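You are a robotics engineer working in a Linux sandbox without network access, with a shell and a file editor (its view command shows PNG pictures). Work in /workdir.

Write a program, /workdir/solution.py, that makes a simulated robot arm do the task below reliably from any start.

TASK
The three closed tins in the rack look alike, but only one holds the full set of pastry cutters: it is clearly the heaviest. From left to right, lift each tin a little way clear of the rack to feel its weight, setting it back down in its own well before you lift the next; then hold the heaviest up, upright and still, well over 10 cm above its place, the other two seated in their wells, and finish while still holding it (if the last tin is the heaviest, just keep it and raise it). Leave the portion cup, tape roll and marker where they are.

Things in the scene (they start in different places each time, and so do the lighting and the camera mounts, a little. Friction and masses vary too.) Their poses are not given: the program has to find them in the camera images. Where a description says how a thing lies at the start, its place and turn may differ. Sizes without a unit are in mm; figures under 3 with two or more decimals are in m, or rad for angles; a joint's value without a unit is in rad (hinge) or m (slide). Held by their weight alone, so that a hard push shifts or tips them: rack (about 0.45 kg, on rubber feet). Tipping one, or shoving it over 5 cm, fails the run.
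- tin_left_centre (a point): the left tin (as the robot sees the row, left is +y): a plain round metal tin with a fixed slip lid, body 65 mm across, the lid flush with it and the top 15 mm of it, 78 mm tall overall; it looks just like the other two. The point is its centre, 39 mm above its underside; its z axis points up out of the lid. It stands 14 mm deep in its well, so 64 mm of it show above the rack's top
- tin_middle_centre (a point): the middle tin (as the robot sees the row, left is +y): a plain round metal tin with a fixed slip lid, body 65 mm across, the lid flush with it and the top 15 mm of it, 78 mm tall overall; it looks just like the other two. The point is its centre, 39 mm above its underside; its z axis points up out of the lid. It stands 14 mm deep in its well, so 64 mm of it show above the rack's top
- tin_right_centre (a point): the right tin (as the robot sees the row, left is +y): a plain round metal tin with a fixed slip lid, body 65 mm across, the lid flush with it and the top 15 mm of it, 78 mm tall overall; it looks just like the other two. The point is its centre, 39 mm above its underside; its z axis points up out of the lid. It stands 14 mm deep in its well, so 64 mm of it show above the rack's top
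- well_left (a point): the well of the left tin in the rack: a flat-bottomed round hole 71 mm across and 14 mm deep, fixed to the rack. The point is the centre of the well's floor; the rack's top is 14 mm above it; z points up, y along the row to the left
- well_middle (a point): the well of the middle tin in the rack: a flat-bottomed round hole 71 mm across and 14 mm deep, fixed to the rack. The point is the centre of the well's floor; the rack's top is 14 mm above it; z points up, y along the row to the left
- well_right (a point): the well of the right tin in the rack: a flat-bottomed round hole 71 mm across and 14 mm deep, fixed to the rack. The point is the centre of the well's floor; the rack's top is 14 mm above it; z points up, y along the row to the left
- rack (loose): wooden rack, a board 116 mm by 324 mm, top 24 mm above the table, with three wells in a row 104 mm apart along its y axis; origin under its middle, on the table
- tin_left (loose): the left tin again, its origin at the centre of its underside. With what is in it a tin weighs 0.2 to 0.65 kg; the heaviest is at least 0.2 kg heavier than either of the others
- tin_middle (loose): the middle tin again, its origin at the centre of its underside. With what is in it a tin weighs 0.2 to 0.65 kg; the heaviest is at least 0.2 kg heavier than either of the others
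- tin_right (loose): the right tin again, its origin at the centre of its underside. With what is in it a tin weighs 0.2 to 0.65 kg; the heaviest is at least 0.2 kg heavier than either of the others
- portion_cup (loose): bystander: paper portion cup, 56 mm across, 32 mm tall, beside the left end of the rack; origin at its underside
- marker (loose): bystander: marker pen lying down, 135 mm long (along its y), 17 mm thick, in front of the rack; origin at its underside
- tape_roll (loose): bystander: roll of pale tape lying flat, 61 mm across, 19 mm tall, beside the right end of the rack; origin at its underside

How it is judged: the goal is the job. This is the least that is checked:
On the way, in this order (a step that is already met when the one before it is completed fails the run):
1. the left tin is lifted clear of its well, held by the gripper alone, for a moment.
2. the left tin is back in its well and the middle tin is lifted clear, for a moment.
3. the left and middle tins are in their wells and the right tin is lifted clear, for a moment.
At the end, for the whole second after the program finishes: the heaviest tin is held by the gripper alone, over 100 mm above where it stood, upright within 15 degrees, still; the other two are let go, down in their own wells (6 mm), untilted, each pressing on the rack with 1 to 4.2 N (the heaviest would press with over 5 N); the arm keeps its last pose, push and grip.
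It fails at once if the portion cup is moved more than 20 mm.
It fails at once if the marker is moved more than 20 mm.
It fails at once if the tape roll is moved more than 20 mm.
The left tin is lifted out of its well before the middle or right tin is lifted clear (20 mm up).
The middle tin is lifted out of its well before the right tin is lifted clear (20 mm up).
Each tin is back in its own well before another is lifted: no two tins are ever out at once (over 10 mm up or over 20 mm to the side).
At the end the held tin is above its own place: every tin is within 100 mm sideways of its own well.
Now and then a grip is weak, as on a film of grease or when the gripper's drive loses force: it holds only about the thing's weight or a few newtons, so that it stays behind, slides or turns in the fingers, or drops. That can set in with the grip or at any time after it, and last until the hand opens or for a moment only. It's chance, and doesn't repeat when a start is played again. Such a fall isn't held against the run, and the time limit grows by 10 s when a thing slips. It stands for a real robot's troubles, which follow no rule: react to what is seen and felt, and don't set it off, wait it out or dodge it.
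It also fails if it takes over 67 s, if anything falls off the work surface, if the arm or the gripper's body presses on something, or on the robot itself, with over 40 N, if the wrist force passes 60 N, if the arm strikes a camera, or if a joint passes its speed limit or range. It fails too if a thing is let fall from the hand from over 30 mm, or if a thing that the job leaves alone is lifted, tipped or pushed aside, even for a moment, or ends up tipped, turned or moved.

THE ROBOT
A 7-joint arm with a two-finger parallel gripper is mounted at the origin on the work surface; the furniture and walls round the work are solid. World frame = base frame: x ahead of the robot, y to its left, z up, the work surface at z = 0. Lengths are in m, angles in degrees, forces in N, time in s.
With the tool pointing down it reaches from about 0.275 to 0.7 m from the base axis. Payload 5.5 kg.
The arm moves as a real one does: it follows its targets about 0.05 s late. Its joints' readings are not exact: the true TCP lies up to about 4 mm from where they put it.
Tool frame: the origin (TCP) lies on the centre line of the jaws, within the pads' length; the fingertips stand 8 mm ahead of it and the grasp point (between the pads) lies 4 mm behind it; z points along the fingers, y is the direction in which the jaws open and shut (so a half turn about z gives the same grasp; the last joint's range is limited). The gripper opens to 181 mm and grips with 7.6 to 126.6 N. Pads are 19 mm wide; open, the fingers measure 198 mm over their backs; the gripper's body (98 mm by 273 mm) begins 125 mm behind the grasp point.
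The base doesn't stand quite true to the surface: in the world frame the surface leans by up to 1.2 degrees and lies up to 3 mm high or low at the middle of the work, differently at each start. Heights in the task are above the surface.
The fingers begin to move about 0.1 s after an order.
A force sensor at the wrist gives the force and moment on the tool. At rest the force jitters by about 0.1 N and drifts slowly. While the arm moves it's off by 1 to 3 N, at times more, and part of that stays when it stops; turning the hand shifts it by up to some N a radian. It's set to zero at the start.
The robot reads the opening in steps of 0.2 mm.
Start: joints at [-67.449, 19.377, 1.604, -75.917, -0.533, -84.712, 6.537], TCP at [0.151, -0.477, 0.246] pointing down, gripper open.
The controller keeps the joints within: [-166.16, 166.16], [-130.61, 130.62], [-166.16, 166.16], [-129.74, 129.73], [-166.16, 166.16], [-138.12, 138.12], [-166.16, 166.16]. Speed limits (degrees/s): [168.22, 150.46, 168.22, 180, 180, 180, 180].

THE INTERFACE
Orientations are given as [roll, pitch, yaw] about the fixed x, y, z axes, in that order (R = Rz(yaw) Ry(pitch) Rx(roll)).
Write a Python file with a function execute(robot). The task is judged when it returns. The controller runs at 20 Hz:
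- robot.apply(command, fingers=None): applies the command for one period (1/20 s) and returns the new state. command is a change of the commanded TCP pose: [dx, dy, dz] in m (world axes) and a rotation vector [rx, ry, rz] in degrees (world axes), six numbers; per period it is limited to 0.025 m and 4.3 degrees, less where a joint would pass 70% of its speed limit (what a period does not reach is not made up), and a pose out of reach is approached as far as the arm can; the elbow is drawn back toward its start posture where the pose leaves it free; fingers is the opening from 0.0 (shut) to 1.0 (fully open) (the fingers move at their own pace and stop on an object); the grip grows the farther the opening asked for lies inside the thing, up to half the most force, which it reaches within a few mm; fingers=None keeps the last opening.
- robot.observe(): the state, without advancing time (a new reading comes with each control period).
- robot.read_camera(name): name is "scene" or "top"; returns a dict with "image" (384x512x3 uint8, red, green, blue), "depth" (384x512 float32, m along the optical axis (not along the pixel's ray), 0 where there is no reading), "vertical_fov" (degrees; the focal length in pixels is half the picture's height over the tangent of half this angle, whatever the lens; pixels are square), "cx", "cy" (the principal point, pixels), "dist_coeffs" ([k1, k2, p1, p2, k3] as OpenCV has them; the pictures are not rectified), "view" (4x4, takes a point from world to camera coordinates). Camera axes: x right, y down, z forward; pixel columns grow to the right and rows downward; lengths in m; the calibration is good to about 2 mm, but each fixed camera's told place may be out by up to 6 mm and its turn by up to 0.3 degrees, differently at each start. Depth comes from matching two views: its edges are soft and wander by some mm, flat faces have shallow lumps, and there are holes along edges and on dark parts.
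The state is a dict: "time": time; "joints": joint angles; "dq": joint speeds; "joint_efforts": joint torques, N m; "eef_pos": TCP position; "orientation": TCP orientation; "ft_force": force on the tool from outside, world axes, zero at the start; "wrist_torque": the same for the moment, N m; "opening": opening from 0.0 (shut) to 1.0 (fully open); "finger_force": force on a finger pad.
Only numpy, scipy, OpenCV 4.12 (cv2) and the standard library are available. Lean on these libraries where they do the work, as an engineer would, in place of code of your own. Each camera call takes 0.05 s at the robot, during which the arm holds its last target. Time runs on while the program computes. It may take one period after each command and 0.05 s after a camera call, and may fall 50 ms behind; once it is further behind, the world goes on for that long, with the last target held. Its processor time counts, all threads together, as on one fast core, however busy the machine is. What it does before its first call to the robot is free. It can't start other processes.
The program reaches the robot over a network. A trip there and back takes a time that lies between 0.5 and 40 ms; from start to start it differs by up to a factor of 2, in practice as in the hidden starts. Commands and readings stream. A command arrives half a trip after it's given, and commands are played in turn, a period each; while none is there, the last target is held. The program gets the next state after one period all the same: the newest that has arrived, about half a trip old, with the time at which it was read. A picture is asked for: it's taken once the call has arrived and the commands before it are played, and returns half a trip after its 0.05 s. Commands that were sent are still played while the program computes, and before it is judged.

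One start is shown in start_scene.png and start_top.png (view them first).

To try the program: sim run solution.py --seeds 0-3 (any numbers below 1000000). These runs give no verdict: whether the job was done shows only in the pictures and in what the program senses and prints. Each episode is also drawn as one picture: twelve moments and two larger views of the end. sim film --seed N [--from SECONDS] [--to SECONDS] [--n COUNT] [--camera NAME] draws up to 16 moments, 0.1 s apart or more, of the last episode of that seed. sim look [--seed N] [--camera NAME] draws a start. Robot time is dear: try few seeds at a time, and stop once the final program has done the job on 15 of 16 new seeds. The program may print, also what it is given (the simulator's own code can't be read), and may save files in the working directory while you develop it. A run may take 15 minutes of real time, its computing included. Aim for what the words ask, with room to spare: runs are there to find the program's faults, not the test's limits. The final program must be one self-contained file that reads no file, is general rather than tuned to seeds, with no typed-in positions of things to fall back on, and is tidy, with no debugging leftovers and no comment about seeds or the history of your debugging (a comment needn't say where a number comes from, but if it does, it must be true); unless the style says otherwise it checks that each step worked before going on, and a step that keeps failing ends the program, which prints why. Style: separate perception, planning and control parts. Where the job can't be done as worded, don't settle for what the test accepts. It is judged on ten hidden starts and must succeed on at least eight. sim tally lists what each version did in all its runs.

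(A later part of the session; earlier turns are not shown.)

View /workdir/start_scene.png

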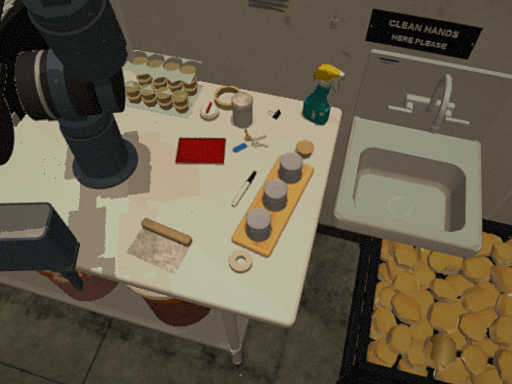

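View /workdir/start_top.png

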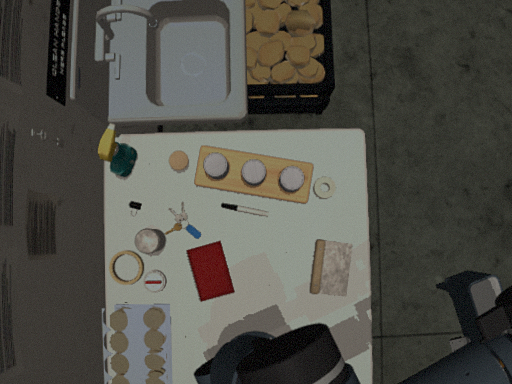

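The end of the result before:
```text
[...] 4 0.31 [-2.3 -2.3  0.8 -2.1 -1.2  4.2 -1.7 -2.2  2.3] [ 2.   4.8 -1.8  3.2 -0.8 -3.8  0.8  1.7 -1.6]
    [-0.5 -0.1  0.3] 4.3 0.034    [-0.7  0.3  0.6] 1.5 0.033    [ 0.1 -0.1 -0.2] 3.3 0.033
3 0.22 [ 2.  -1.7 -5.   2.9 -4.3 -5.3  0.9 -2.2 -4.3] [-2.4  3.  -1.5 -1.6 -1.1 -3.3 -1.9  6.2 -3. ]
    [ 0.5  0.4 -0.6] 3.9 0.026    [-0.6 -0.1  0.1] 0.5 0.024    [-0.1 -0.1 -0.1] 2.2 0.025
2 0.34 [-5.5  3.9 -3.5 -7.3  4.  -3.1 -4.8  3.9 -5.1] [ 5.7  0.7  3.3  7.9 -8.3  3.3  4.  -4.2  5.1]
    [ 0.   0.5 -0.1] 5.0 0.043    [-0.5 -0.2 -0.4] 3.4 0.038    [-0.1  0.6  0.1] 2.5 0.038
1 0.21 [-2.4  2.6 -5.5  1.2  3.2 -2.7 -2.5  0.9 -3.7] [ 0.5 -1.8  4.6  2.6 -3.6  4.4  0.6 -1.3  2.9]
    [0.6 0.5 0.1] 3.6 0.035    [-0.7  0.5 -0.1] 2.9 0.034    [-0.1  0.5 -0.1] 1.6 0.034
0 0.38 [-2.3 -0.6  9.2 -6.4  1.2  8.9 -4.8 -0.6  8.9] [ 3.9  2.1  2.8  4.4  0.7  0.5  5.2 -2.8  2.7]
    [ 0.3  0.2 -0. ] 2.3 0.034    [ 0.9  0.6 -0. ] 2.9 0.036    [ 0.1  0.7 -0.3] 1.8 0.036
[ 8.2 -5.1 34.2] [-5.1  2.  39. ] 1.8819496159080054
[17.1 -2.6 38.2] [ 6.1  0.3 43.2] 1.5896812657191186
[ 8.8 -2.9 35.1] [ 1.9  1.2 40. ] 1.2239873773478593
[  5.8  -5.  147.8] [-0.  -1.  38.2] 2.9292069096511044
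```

```bash
cd /workdir; cat > mk.sh <<'E'
#!/bin/bash
# usage: mk.sh [extra.py] -> dev.py = solution + logging
cat solution.py hooks.py $1 > dev.py
E
chmod +x mk.sh; cat > hooks.py <<'E'

import pickle, glob, traceback
np.set_printoptions(precision=1,suppress=True,linewidth=200)
LOG=[];TAG=[];FR=[]
_step=Arm.step
def step(self,*a,**k):
    _step(self,*a,**k);LOG.append(dict(self.state,target=self.target.copy(),tag='/'.join(TAG)))
Arm.step=step
def wrap(cls,n):
    f=getattr(cls,n)
    def g(self,*a,**k):
        TAG.append(n)
        try:return f(self,*a,**k)
        finally:TAG.pop()
    setattr(cls,n,g)
for n in 'register_row grasp lift lower find_loose reach_around rise_clear step_off_rim'.split():wrap(Job,n)
for n in('feel_tin','set_fingers'):wrap(Arm,n)
_feel=Arm.feel_tin
def feel(self):
    r=_feel(self);print('     felt',None if r is None else (r-self.target)*1e3);return r
Arm.feel_tin=feel
_loc=Rack.locate
def loc(self,i,arm):
    p=_loc(self,i,arm);t=arm.state['time']
    if p is None:print(f'     {t:.1f} loc None')
    else:print(f'     {t:.1f} loc{i} seat',(p.lid-self.lids[i])*1e3,'hand',(p.lid-arm.position-GRIP_DEPTH*self.up)*1e3,f'tilt {angle_between(p.axis,self.up):.1f} open {arm.opening*1e3:.1f}')
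    return p
Rack.locate=loc
_ex=execute
def execute(robot):
    try:_ex(robot)
    finally:
        k=len(glob.glob('/workdir/data/log*.pkl'));pickle.dump(LOG,open(f'/workdir/data/log{k}.pkl','wb'));print('log',k)
E
cat > show.py <<'E'
import pickle,numpy as np,sys
np.set_printoptions(precision=1,suppress=True,linewidth=200,floatmode='fixed')
log=pickle.load(open(f'/workdir/data/log{sys.argv[1]}.pkl','rb'));a,b=map(float,sys.argv[2:4]);n=int(sys.argv[4]) if len(sys.argv)>4 else 1
for s in [s for s in log if a<=s['time']<=b][::n]:
    print(f"{s['time']:.2f} {s['tag'][-16:]:16} z{s['eef_pos'][2]*1e3:.1f} e{(s['eef_pos']-s['target'])*1e3} o{s['opening']*181:.1f} ff{s['finger_force']:.1f} F{s['ft_force']} M{s['wrist_torque']*10}")
E
./mk.sh; sim run dev.py --seeds 1; python show.py 0 2.5 19 2
```

```text
seed 1: ran (42.78 s, 0.41 s of it while the program computed)
  peaks (forces smoothed over 0.04 s; joint_speed as a share of its limit): {'wrist_N': 46.66, 'joint_speed': 0.45}
  printed:
         felt [ 1.6 -5.   0.4]
         felt [ 0.7 -0.2  0.5]
         14.0 loc0 seat [ 2.8 -1.3 35.9] hand [ 1.1 -1.2 -0.4] tilt 0.4 open 63.0
     14.4 s  the left tin weighs 2.36 N
         16.9 loc0 seat [ 1.   0.3 -0.6] hand [ 0.9  0.9 -0.5] tilt 3.1 open 93.2
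         felt [0.2 0.4 0.7]
         22.3 loc1 seat [-1.   0.6 32.7] hand [-1.8  1.  -2.9] tilt 1.7 open 63.2
     22.6 s  the middle tin weighs 5.51 N
         25.0 loc1 seat [-0.4 -0.7 -0.2] hand [-0.7 -0.1 -2.5] tilt 1.1 open 93.3
         felt [-1.6 -0.7  1.2]
         30.2 loc2 seat [ 0.6 -2.2 35.2] hand [-0.3 -1.8 -0.3] tilt 1.0 open 64.6
     30.6 s  the right tin weighs 2.16 N
         33.0 loc2 seat [-2.5 -1.4 -0.7] hand [-2.5 -0.8 -1. ] tilt 3.5 open 93.5
         felt [-0.9 -1.1  0.3]
         38.5 loc1 seat [-1.6  0.9 35.3] hand [-2.2  0.7 -0.3] tilt 0.1 open 63.0
     38.9 s  the middle tin weighs 5.90 N
         41.1 loc1 seat [  1.7   0.3 151.2] hand [-1.3  0.9  0.6] tilt 2.8 open 63.0
     41.5 s  holding up the middle tin, the heaviest
    log 0
seed 1 drawn, picture: /workdir/pics/film_10_1.png
1 run
2.52 register_row     z136.5 e[-17.7 -15.0   5.3] o94.9 ff0.0 F[0.9 5.5 1.1] M[ 0.8 -0.5  0.7]
2.62 register_row     z130.5 e[-13.8 -12.6   4.5] o94.9 ff0.0 F[2.5 5.4 1.0] M[ 1.0 -1.6  0.8]
2.73 register_row     z125.4 e[-11.5  -9.9   3.6] o94.9 ff0.0 F[1.7 3.7 0.3] M[ 0.9 -0.7  0.7]
2.83 register_row     z121.2 e[-9.3 -7.2  2.7] o94.9 ff0.0 F[1.5 4.8 0.3] M[ 0.9 -0.9  0.8]
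2.92 register_row     z118.3 e[-6.5 -4.6  2.1] o94.9 ff0.0 F[0.8 4.5 0.0] M[ 0.5 -0.6  0.8]
3.02 register_row     z116.3 e[-2.6  0.2  1.2] o94.9 ff0.0 F[2.0 4.6 0.1] M[ 0.8 -1.2  0.9]
3.12 register_row     z115.1 e[0.3 3.8 0.1] o94.9 ff0.0 F[ 1.6  6.1 -0.3] M[ 2.0 -0.9  0.9]
3.23 register_row     z115.6 e[ 0.5 -0.7  0.6] o94.9 ff0.0 F[ 1.7  4.1 -0.4] M[-0.5 -0.5  0.8]
3.33 register_row     z116.5 e[ 0.3 -2.5  1.7] o94.9 ff0.0 F[0.6 4.5 0.1] M[-0.0 -0.1  0.8]
3.42 register_row     z116.2 e[ 0.1 -1.9  2.9] o94.9 ff0.0 F[1.4 5.1 0.4] M[ 0.5 -0.6  0.9]
3.52 register_row     z113.8 e[-1.7 -1.4  3.6] o94.9 ff0.0 F[-0.1  5.0 -0.3] M[0.3 0.6 0.9]
3.62 register_row     z110.3 e[-0.2 -0.9  4.3] o94.9 ff0.0 F[ 1.3  4.6 -0.8] M[ 0.5 -0.3  0.7]
3.73 register_row     z106.6 e[ 2.2 -0.5  5.8] o94.9 ff0.0 F[ 1.3  5.1 -0.6] M[ 0.4 -0.2  0.8]
3.83 register_row     z101.8 e[ 3.9 -0.2  6.8] o94.9 ff0.0 F[ 1.6  4.8 -0.1] M[ 0.4 -0.7  0.8]
3.92 register_row     z94.8 e[ 2.2 -0.3  5.8] o94.9 ff0.0 F[ 0.5  4.7 -0.7] M[ 0.4 -0.3  0.8]
4.03 register_row     z88.0 e[ 1.0 -0.3  4.8] o94.9 ff0.0 F[-0.0  4.9 -0.5] M[ 0.5 -0.1  0.8]
4.12 register_row     z82.0 e[ 0.6 -0.3  4.0] o94.9 ff0.0 F[ 1.0  4.4 -0.1] M[ 0.3 -0.3  0.7]
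4.22 register_row     z76.9 e[ 0.3 -0.3  3.1] o94.9 ff0.0 F[ 1.1  4.4 -0.7] M[ 0.4 -0.4  0.8]
4.33 register_row     z72.9 e[ 0.1 -0.3  2.1] o94.9 ff0.0 F[ 0.8  4.8 -0.2] M[ 0.4 -0.4  0.9]
4.42 register_row     z70.3 e[-0.0 -0.3  1.1] o94.9 ff0.0 F[ 0.9  4.2 -0.2] M[ 0.4 -0.5  0.9]
4.53 ter_row/feel_tin z68.9 e[-0.8 -0.4 -0.1] o94.9 ff0.0 F[ 1.5  4.7 -0.4] M[ 0.4 -0.5  0.8]
4.62 ter_row/feel_tin z68.3 e[-2.2 -0.5 -0.7] o94.9 ff0.0 F[ 1.2  4.5 -0.0] M[ 0.4 -0.4  0.8]
4.72 ter_row/feel_tin z67.7 e[-3.5 -0.7 -1.3] o93.5 ff0.0 F[1.0 4.7 0.1] M[ 0.5 -0.4  0.9]
4.83 ter_row/feel_tin z67.9 e[-3.1 -0.6 -1.1] o91.3 ff0.0 F[ 1.0  5.0 -0.2] M[ 0.4 -0.3  0.9]
4.92 ter_row/feel_tin z68.7 e[-1.4 -0.4 -0.3] o88.8 ff0.0 F[ 0.9  4.6 -0.1] M[ 0.5 -0.5  0.7]
5.03 ter_row/feel_tin z69.0 e[-0.6 -0.3 -0.0] o86.4 ff0.0 F[1.0 4.4 0.1] M[ 0.5 -0.5  0.7]
5.12 ter_row/feel_tin z69.1 e[-0.2 -0.3  0.1] o83.9 ff0.0 F[1.1 4.6 0.3] M[ 0.4 -0.4  0.8]
5.22 ter_row/feel_tin z69.2 e[-0.0 -0.3  0.2] o81.7 ff0.0 F[1.1 4.9 0.2] M[ 0.4 -0.4  0.9]
5.33 ter_row/feel_tin z69.3 e[ 0.2 -0.2  0.3] o79.2 ff0.0 F[0.9 4.9 0.4] M[ 0.3 -0.5  0.9]
5.42 ter_row/feel_tin z69.4 e[ 0.4 -0.2  0.4] o76.8 ff0.0 F[1.0 4.8 0.2] M[ 0.4 -0.3  0.7]
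5.53 ter_row/feel_tin z69.5 e[ 0.5 -0.5  0.5] o74.4 ff1.6 F[1.5 1.6 1.7] M[-8.5 -1.4  1.0]
5.62 ter_row/feel_tin z69.6 e[ 0.8 -1.2  0.6] o72.1 ff2.8 F[ 1.3 -1.0  4.3] M[-16.4  -2.2   1.0]
5.72 register_row     z69.5 e[ 0.6 -0.0  0.5] o78.7 ff0.0 F[ 0.6  5.0 -0.3] M[ 0.8 -0.2  0.7]
5.83 register_row     z69.4 e[0.2 2.3 0.4] o83.4 ff0.0 F[ 0.6  5.0 -0.0] M[ 0.8 -0.1  0.7]
5.92 register_row     z69.4 e[0.3 2.6 0.5] o93.3 ff0.0 F[ 0.4  5.1 -0.2] M[ 0.4 -0.3  0.8]
6.03 r_row/rise_clear z69.3 e[ 0.6  1.1 -0.8] o94.7 ff0.0 F[ 1.1  4.6 -0.3] M[ 0.3 -0.7  0.7]
6.12 r_row/rise_clear z70.5 e[-1.1 -0.5 -7.9] o94.9 ff0.0 F[ 0.9  4.9 -1.0] M[ 0.3 -0.3  0.8]
6.22 r_row/rise_clear z77.6 e[ -3.1  -1.1 -14.4] o94.9 ff0.0 F[ 0.4  5.4 -1.5] M[ 0.3 -0.1  0.8]
6.33 r_row/rise_clear z92.6 e[ -1.9  -1.2 -12.9] o94.9 ff0.0 F[ 0.4  4.6 -0.8] M[ 0.4 -0.3  0.8]
6.42 r_row/rise_clear z107.3 e[-0.2 -1.3 -6.5] o94.9 ff0.0 F[1.7 5.1 1.2] M[ 0.1 -0.3  0.8]
6.53 asp/reach_around z115.2 e[ 1.2 -0.7  0.3] o94.9 ff0.0 F[1.5 4.5 1.5] M[ 0.5 -0.6  0.7]
6.62 asp/reach_around z115.9 e[ 1.0 -1.5  0.9] o94.9 ff0.0 F[1.6 4.6 0.1] M[ 0.2 -0.6  0.9]
6.72 asp/reach_around z116.1 e[ 0.5 -2.9  1.2] o94.9 ff0.0 F[1.0 3.6 0.2] M[ 0.1 -0.4  0.8]
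6.83 asp/reach_around z116.7 e[ 0.1 -4.0  1.6] o94.9 ff0.0 F[ 0.7  4.5 -1.0] M[ 0.2 -0.3  0.9]
6.92 asp/reach_around z117.7 e[ 0.4 -4.8  2.7] o94.9 ff0.0 F[ 0.7  4.4 -0.0] M[ 0.2 -0.5  0.8]
7.03 asp/reach_around z118.0 e[ 0.2 -5.5  2.9] o94.9 ff0.0 F[1.3 3.6 0.2] M[ 0.2 -0.4  0.6]
7.12 asp/reach_around z118.0 e[-0.2 -6.1  2.8] o94.9 ff0.0 F[0.9 4.2 0.8] M[ 0.1 -0.4  0.6]
7.22 asp/reach_around z118.0 e[-0.5 -6.6  2.8] o94.9 ff0.0 F[ 1.2  2.3 -1.3] M[ 0.2 -0.4  0.6]
7.33 asp/reach_around z118.0 e[-0.8 -6.8  2.8] o95.1 ff0.0 F[0.8 1.8 0.2] M[ 0.2 -0.4  0.5]
7.42 asp/reach_around z118.1 e[-1.0 -6.9  2.8] o95.1 ff0.0 F[ 1.3  2.1 -0.1] M[ 0.3 -0.5  0.4]
7.53 asp/reach_around z118.1 e[-1.1 -6.7  2.7] o95.1 ff0.0 F[ 0.5  1.1 -0.4] M[ 0.3 -0.4  0.3]
7.62 asp/reach_around z118.2 e[-1.1 -6.3  2.8] o95.1 ff0.0 F[ 0.4  1.0 -0.3] M[ 0.2 -0.3  0.3]
7.72 asp/reach_around z118.2 e[-1.0 -5.8  2.7] o95.1 ff0.0 F[1.3 0.7 0.4] M[ 0.3 -0.3  0.2]
7.83 asp/reach_around z118.2 e[-0.9 -5.0  2.7] o94.9 ff0.0 F[-0.3  1.9  1.2] M[ 0.3 -0.3 -0.0]
7.92 asp/reach_around z118.2 e[-0.9 -4.2  2.6] o94.9 ff0.0 F[ 0.1 -0.0  0.6] M[ 0.4 -0.3 -0.0]
8.03 asp/reach_around z118.2 e[-0.9 -3.3  2.6] o94.9 ff0.0 F[-0.1  1.4  0.3] M[ 0.4 -0.3 -0.1]
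8.12 asp/reach_around z118.2 e[-1.0 -2.2  2.6] o94.9 ff0.0 F[0.6 0.4 0.0] M[ 0.3 -0.2 -0.1]
8.22 asp/reach_around z118.2 e[-1.1 -1.2  2.6] o94.9 ff0.0 F[-0.1  1.0 -0.2] M[ 0.7 -0.3 -0.1]
8.32 asp/reach_around z118.2 e[-1.2 -1.0  2.6] o94.9 ff0.0 F[-0.2  0.3  0.1] M[ 0.5 -0.4 -0.0]
8.43 asp/reach_around z117.8 e[-0.8  0.5  2.2] o94.9 ff0.0 F[-0.5  0.4 -0.1] M[ 0.6  0.1 -0.1]
8.53 asp/reach_around z117.0 e[0.7 1.7 1.8] o94.9 ff0.0 F[-0.3  0.3 -0.2] M[ 0.2 -0.2 -0.1]
8.62 asp/reach_around z116.0 e[2.2 2.0 3.3] o94.9 ff0.0 F[0.3 0.7 0.6] M[ 0.4 -0.6 -0.0]
8.72 asp/reach_around z112.4 e[1.7 0.9 4.8] o94.9 ff0.0 F[-0.1 -0.0 -0.2] M[ 0.1 -0.1 -0.1]
8.82 asp/reach_around z107.8 e[1.4 0.3 7.3] o94.9 ff0.0 F[-0.3 -0.6  0.4] M[-0.0  0.1 -0.1]
8.93 asp/reach_around z101.2 e[1.7 0.2 9.3] o94.9 ff0.0 F[-0.6  0.2  0.1] M[ 0.1 -0.2 -0.0]
9.03 asp/reach_around z91.4 e[1.2 0.1 8.8] o94.9 ff0.0 F[-0.2 -0.7 -0.3] M[ 0.1 -0.2 -0.1]
9.12 asp/reach_around z80.6 e[ 0.4 -0.1  7.3] o94.9 ff0.0 F[-0.4  0.1  0.4] M[ 0.0 -0.2 -0.0]
9.22 asp/reach_around z70.6 e[-0.1 -0.3  5.8] o94.9 ff0.0 F[ 0.7  0.3 -0.0] M[ 0.1 -0.2 -0.0]
9.32 asp/reach_around z62.2 e[-0.2 -0.4  4.5] o94.9 ff0.0 F[-0.3  0.2 -0.1] M[ 0.1 -0.2 -0.1]
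9.43 asp/reach_around z55.7 e[-0.2 -0.4  3.1] o94.9 ff0.0 F[-0.2  0.1 -0.5] M[ 0.1 -0.2  0.0]
9.53 asp/reach_around z51.4 e[-0.3 -0.4  1.4] o94.9 ff0.0 F[-0.3  0.2 -0.4] M[ 0.2 -0.3  0.1]
9.62 grasp/feel_tin   z49.6 e[-0.3 -0.4  0.0] o94.9 ff0.0 F[0.0 0.1 0.4] M[ 0.1 -0.3 -0.1]
9.72 grasp/feel_tin   z49.1 e[-0.3 -0.4 -0.5] o94.9 ff0.0 F[0.2 0.1 0.4] M[ 0.0 -0.4  0.0]
9.82 grasp/feel_tin   z48.6 e[-0.5 -0.5 -1.0] o93.5 ff0.0 F[-0.1  0.2  0.4] M[ 0.2 -0.2 -0.0]
9.93 grasp/feel_tin   z48.0 e[-0.9 -0.6 -1.7] o91.3 ff0.0 F[-0.5  0.1  0.0] M[ 0.1 -0.3 -0.1]
10.03 grasp/feel_tin   z47.9 e[-1.0 -0.6 -1.8] o88.8 ff0.0 F[-0.3 -0.1 -0.3] M[ 0.2 -0.3 -0.1]
10.12 grasp/feel_tin   z48.7 e[-0.6 -0.5 -0.9] o86.4 ff0.0 F[-0.0 -0.0  0.4] M[ 0.0 -0.2 -0.1]
10.22 grasp/feel_tin   z49.6 e[-0.1 -0.4 -0.0] o83.9 ff0.0 F[ 0.2 -0.2  0.0] M[ 0.1 -0.3  0.0]
10.32 grasp/feel_tin   z49.9 e[ 0.0 -0.3  0.3] o81.7 ff0.0 F[ 0.2 -0.2  0.1] M[ 0.2 -0.2 -0.0]
10.43 grasp/feel_tin   z50.0 e[ 0.0 -0.3  0.4] o79.2 ff0.0 F[ 0.1 -0.0  0.0] M[ 0.2 -0.2 -0.0]
10.53 grasp/feel_tin   z49.9 e[-0.0 -0.3  0.3] o76.8 ff0.0 F[ 0.0 -0.0  0.0] M[ 0.1 -0.3  0.1]
10.62 grasp/feel_tin   z50.0 e[ 0.0 -0.3  0.4] o74.4 ff0.0 F[ 0.2 -0.1 -0.1] M[ 0.2 -0.2  0.0]
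10.72 grasp/feel_tin   z50.0 e[ 0.0 -0.3  0.4] o71.9 ff0.0 F[ 0.2 -0.1 -0.1] M[ 0.1 -0.3  0.1]
10.82 grasp/feel_tin   z50.0 e[ 0.0 -0.3  0.4] o69.7 ff0.0 F[ 0.1 -0.0 -0.1] M[ 0.1 -0.2 -0.0]
10.93 grasp/feel_tin   z50.0 e[ 0.0 -0.3  0.4] o67.2 ff0.0 F[ 0.2 -0.1  0.0] M[ 0.1 -0.3 -0.0]
11.03 grasp/feel_tin   z50.1 e[ 0.3 -0.3  0.5] o64.8 ff0.5 F[ 1.2 -0.0 -0.4] M[ 0.1 -2.9  0.1]
11.12 grasp/feel_tin   z50.1 e[ 0.1 -0.3  0.5] o65.0 ff0.0 F[ 0.1  0.0 -0.2] M[0.1 0.0 0.1]
11.22 grasp            z50.0 e[-0.1 -0.3  0.4] o72.8 ff0.0 F[ 0.1 -0.1  0.0] M[ 0.1 -0.2  0.1]
11.32 grasp            z50.0 e[-0.2 -0.3  0.4] o73.0 ff0.0 F[ 0.3 -0.1  0.0] M[ 0.1 -0.3 -0.0]
11.43 grasp            z49.9 e[-0.1 -0.4  0.3] o73.0 ff0.0 F[ 0.4 -0.1 -0.0] M[ 0.1 -0.2 -0.0]
11.53 grasp            z49.8 e[ 0.0 -0.2  0.2] o73.0 ff0.0 F[ 0.3 -0.2  0.0] M[ 0.1 -0.3  0.1]
11.62 grasp            z49.9 e[ 0.4 -0.2  0.3] o73.0 ff0.0 F[ 0.2 -0.3 -0.2] M[ 0.1 -0.3 -0.1]
11.72 grasp            z50.3 e[ 0.7 -0.1  0.7] o73.0 ff0.0 F[ 0.0 -0.3 -0.1] M[ 0.1 -0.3  0.1]
11.82 grasp            z50.2 e[ 0.3 -0.3  0.6] o73.0 ff0.0 F[-0.1 -0.2 -0.1] M[ 0.1 -0.2 -0.1]
11.93 grasp            z50.1 e[ 0.0 -0.3  0.5] o68.6 ff0.0 F[ 0.0 -0.4 -0.2] M[ 0.0 -0.3 -0.0]
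12.03 grasp            z50.0 e[ 0.0 -0.3  0.4] o65.7 ff0.0 F[ 0.1 -0.4 -0.2] M[ 0.1 -0.3 -0.1]
12.12 grasp            z50.1 e[-0.0 -0.3  0.5] o63.0 ff63.2 F[-0.8 -0.4  1.0] M[0.1 1.8 0.1]
12.22 grasp            z50.1 e[-0.0 -0.3  0.5] o63.0 ff63.2 F[-0.2 -0.4  0.7] M[ 0.3 -0.2  0.0]
12.32 lift             z50.1 e[-0.1 -0.3 -0.3] o63.0 ff63.2 F[-0.5 -0.7 -1.5] M[-0.6  1.1  0.0]
12.43 lift             z50.7 e[ 0.4 -0.2 -1.9] o63.0 ff63.2 F[-0.2 -0.3 -2.2] M[ 0.0 -0.2 -0.1]
12.53 lift             z52.5 e[-0.8 -0.5 -3.7] o63.0 ff63.2 F[-0.2  0.2 -2.0] M[ 0.2 -0.6  0.1]
12.62 lift             z55.5 e[-3.3 -1.2 -5.2] o63.0 ff63.2 F[ 1.6  0.7 -4.0] M[ 1.9 -7.2 -0.1]
12.72 lift             z61.1 e[-2.9 -1.1 -4.7] o63.0 ff63.2 F[-0.8 -0.6 -1.9] M[-0.0 -0.1 -0.0]
12.82 lift             z67.3 e[-1.3 -0.7 -3.7] o63.0 ff63.2 F[ 0.2  0.0 -2.0] M[ 0.1 -0.6  0.0]
12.93 lift             z72.9 e[-0.6 -0.5 -2.9] o63.0 ff63.2 F[ 0.5  0.1 -1.8] M[ 0.2 -0.5  0.0]
13.03 lift             z77.8 e[-0.3 -0.4 -2.1] o63.0 ff63.2 F[-0.5  0.0 -1.7] M[-0.0 -0.3 -0.0]
13.12 lift             z81.6 e[-0.1 -0.3 -1.2] o63.0 ff63.2 F[ 0.0  0.4 -1.9] M[ 0.0 -0.3  0.0]
13.22 lift             z84.2 e[ 0.1 -0.3 -0.2] o63.0 ff63.2 F[ 0.1  0.0 -1.9] M[ 0.0 -0.3 -0.1]
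13.32 lift             z85.2 e[ 0.1 -0.3  0.6] o63.0 ff63.2 F[ 0.2  0.4 -2.1] M[ 0.1 -0.3  0.0]
13.43 lift             z85.2 e[ 0.2 -0.2  0.6] o63.0 ff63.2 F[ 0.1  0.2 -2.3] M[ 0.1 -0.3  0.1]
13.53 lift             z85.1 e[ 0.3 -0.2  0.6] o63.0 ff63.2 F[ 0.1  0.3 -2.3] M[ 0.1 -0.2 -0.0]
13.62 lift             z85.1 e[ 0.4 -0.2  0.5] o63.0 ff63.2 F[ 0.2  0.2 -2.2] M[ 0.1 -0.2  0.0]
13.72 lift             z85.1 e[ 0.5 -0.1  0.5] o63.0 ff63.2 F[ 0.1  0.3 -2.4] M[ 0.1 -0.3 -0.0]
13.82 lift             z85.3 e[ 0.8 -0.1  0.7] o63.0 ff63.2 F[ 0.3  0.3 -2.7] M[ 0.2 -0.3  0.0]
13.93 lift             z85.7 e[ 1.0 -0.0  1.1] o63.0 ff63.2 F[-0.1  0.4 -2.7] M[ 0.2 -0.3 -0.0]
14.03 lift             z85.8 e[1.2 0.0 1.2] o63.0 ff63.2 F[ 0.0  0.2 -2.6] M[ 0.2 -0.2  0.0]
14.37 lift             z85.9 e[1.3 0.1 1.3] o63.0 ff63.2 F[-0.1  0.3 -2.6] M[ 0.2 -0.3  0.1]
14.47 lower            z85.8 e[1.3 0.0 2.1] o63.0 ff63.2 F[-0.2  0.8 -2.7] M[ 0.4 -0.3 -0.1]
14.57 lower            z84.9 e[-0.1 -0.4  3.0] o63.0 ff63.2 F[-0.9  0.3 -2.5] M[-0.0  0.9  0.0]
14.67 lower            z83.5 e[-0.2 -0.3  3.3] o63.0 ff63.2 F[ 0.0  0.2 -2.4] M[ 0.1 -0.2 -0.1]
14.77 lower            z82.5 e[ 0.5 -0.0  4.1] o63.0 ff63.2 F[ 0.0  0.1 -2.4] M[ 0.2 -0.3 -0.0]
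14.87 lower            z81.1 e[ 1.0 -0.1  4.5] o63.0 ff63.2 F[-0.1  0.0 -1.9] M[ 0.0 -0.4 -0.0]
14.97 lower            z78.4 e[ 0.7 -0.2  3.5] o63.0 ff63.2 F[-0.2 -0.2 -2.0] M[ 0.0 -0.1  0.1]
15.07 lower            z75.5 e[ 0.2 -0.2  2.4] o63.0 ff63.2 F[-0.1 -0.1 -2.2] M[-0.0 -0.2  0.1]
15.17 lower            z73.1 e[-0.0 -0.2  1.8] o63.0 ff63.2 F[-0.3 -0.3 -2.4] M[ 0.0 -0.2 -0.1]
15.27 lower            z71.3 e[ 0.0 -0.2  1.7] o63.0 ff63.2 F[-0.2  0.5 -2.6] M[ 0.1 -0.3 -0.0]
15.37 lower            z69.5 e[ 0.1 -0.4  1.7] o63.0 ff63.2 F[ 0.3 -0.4 -2.1] M[-0.2 -0.3  0.1]
15.47 lower            z67.7 e[ 0.1 -0.4  1.7] o63.0 ff63.2 F[-0.1 -0.3 -2.4] M[ 0.0 -0.3  0.0]
15.57 lower            z65.9 e[ 0.1 -0.4  1.7] o63.0 ff63.2 F[-0.2  0.0 -2.7] M[ 0.1 -0.3  0.1]
15.67 lower            z64.1 e[ 0.0 -0.3  1.6] o63.0 ff63.2 F[-0.4  0.0 -2.6] M[ 0.1 -0.3 -0.1]
15.77 lower            z62.3 e[ 0.0 -0.2  1.6] o63.0 ff63.2 F[-0.2  0.5 -2.9] M[ 0.1 -0.3  0.0]
15.87 lower            z60.6 e[ 0.0 -0.2  1.6] o63.0 ff63.2 F[-0.6 -0.2 -2.4] M[ 0.1 -0.3 -0.0]
15.97 lower            z58.8 e[-0.0 -0.1  1.6] o63.0 ff63.2 F[-0.4 -0.1 -2.1] M[ 0.1 -0.3 -0.0]
16.07 lower            z57.1 e[ 0.1 -0.5  1.6] o63.0 ff63.2 F[-0.5 -0.3 -2.5] M[-0.1 -0.4 -0.0]
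16.17 lower            z55.3 e[ 0.1 -0.4  1.6] o63.0 ff63.2 F[-0.2  0.3 -2.1] M[ 0.1 -0.3 -0.1]
16.27 lower            z53.5 e[ 0.1 -0.3  1.6] o63.0 ff63.2 F[-0.3  0.6 -2.4] M[ 0.0 -0.3  0.0]
16.37 lower            z51.7 e[ 0.1 -0.3  1.6] o63.0 ff63.2 F[-0.3 -0.2 -2.3] M[ 0.1 -0.3 -0.1]
16.47 lower            z50.0 e[ 0.1 -0.4  1.7] o63.0 ff63.2 F[-2.5  0.5 11.3] M[1.9 3.0 0.1]
16.57 set_fingers      z49.8 e[ 0.0 -0.0 -0.2] o63.0 ff63.1 F[-7.3  5.1 44.9] M[14.2 18.7 -0.3]
16.67 set_fingers      z49.6 e[-0.1 -0.2 -0.5] o64.6 ff0.0 F[-2.4 -1.0 -1.1] M[-0.7  2.4  0.0]
16.77 set_fingers      z49.6 e[-0.0 -0.6 -0.4] o81.5 ff0.0 F[-0.8 -0.5 -0.7] M[-0.4  0.4 -0.0]
16.87 set_fingers      z49.5 e[ 0.1 -0.3 -0.5] o93.2 ff0.0 F[-0.1  0.1 -0.3] M[ 0.1 -0.1  0.1]
17.12 asp/reach_around z49.5 e[-0.5  2.5 -0.4] o94.9 ff0.0 F[-0.4  0.6  0.1] M[ 0.4 -0.1  0.1]
17.23 asp/reach_around z49.5 e[-1.8  7.5 -0.4] o94.9 ff0.0 F[-0.2  1.5 -0.8] M[ 1.1 -0.2  0.0]
17.32 asp/reach_around z49.6 e[-3.1 10.8 -0.2] o94.9 ff0.0 F[ 0.0  0.5 -1.3] M[ 1.0 -0.4  0.0]
17.43 asp/reach_around z49.5 e[-5.4 11.9 -0.1] o94.9 ff0.0 F[-1.3 -0.1 -0.8] M[ 0.4  0.4 -0.0]
17.52 asp/reach_around z49.6 e[-4.9 12.1  0.2] o94.9 ff0.0 F[0.3 0.4 0.2] M[ 0.3 -0.4 -0.0]
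17.62 asp/reach_around z49.3 e[-4.4 10.1  0.1] o94.9 ff0.0 F[-0.4  0.1  0.1] M[-0.2 -0.4 -0.1]
17.73 asp/reach_around z49.1 e[-4.0  6.7 -0.0] o94.9 ff0.0 F[ 0.6  1.0 -0.1] M[-0.5 -0.2  0.0]
17.82 asp/reach_around z49.2 e[-2.5  2.4  0.2] o94.9 ff0.0 F[ 0.6 -0.2 -0.1] M[-0.7 -0.6 -0.1]
17.93 asp/reach_around z49.1 e[-1.0 -1.7  0.2] o94.9 ff0.0 F[ 0.3 -0.9 -0.0] M[-1.1 -0.6 -0.1]
18.02 grasp/feel_tin   z49.0 e[-0.4 -2.0  0.0] o94.9 ff0.0 F[-0.2  0.9 -0.1] M[ 0.8 -0.3 -0.1]
18.12 grasp/feel_tin   z48.8 e[-0.4 -1.3 -0.1] o94.4 ff0.0 F[-0.0  0.1  0.1] M[ 0.4 -0.4 -0.0]
18.23 grasp/feel_tin   z48.9 e[-0.3 -1.3 -0.1] o92.3 ff0.0 F[-0.2 -0.6  0.3] M[-0.1 -0.3  0.0]
18.32 grasp/feel_tin   z48.9 e[-0.2 -1.2 -0.1] o90.0 ff0.0 F[-0.1 -0.3  0.2] M[ 0.1 -0.3  0.0]
18.43 grasp/feel_tin   z48.8 e[-0.2 -1.0 -0.2] o87.6 ff0.0 F[-0.3 -0.2  0.2] M[ 0.1 -0.3 -0.1]
18.52 grasp/feel_tin   z48.8 e[-0.1 -0.8 -0.2] o85.2 ff0.0 F[-0.4 -0.1  0.3] M[ 0.0 -0.3 -0.0]
18.62 grasp/feel_tin   z48.7 e[-0.1 -0.6 -0.2] o82.7 ff0.0 F[-0.3 -0.3 -0.0] M[ 0.1 -0.3 -0.1]
18.73 grasp/feel_tin   z48.7 e[-0.0 -0.5 -0.2] o80.5 ff0.0 F[-0.1 -0.4  0.0] M[ 0.0 -0.3  0.1]
18.82 grasp/feel_tin   z48.7 e[ 0.0 -0.2 -0.3] o78.0 ff0.0 F[ 0.0 -0.3  0.0] M[ 0.1 -0.3  0.1]
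18.93 grasp/feel_tin   z48.7 e[ 0.1 -0.1 -0.3] o75.6 ff0.0 F[-0.0 -0.3  0.2] M[ 0.0 -0.3  0.0]
```

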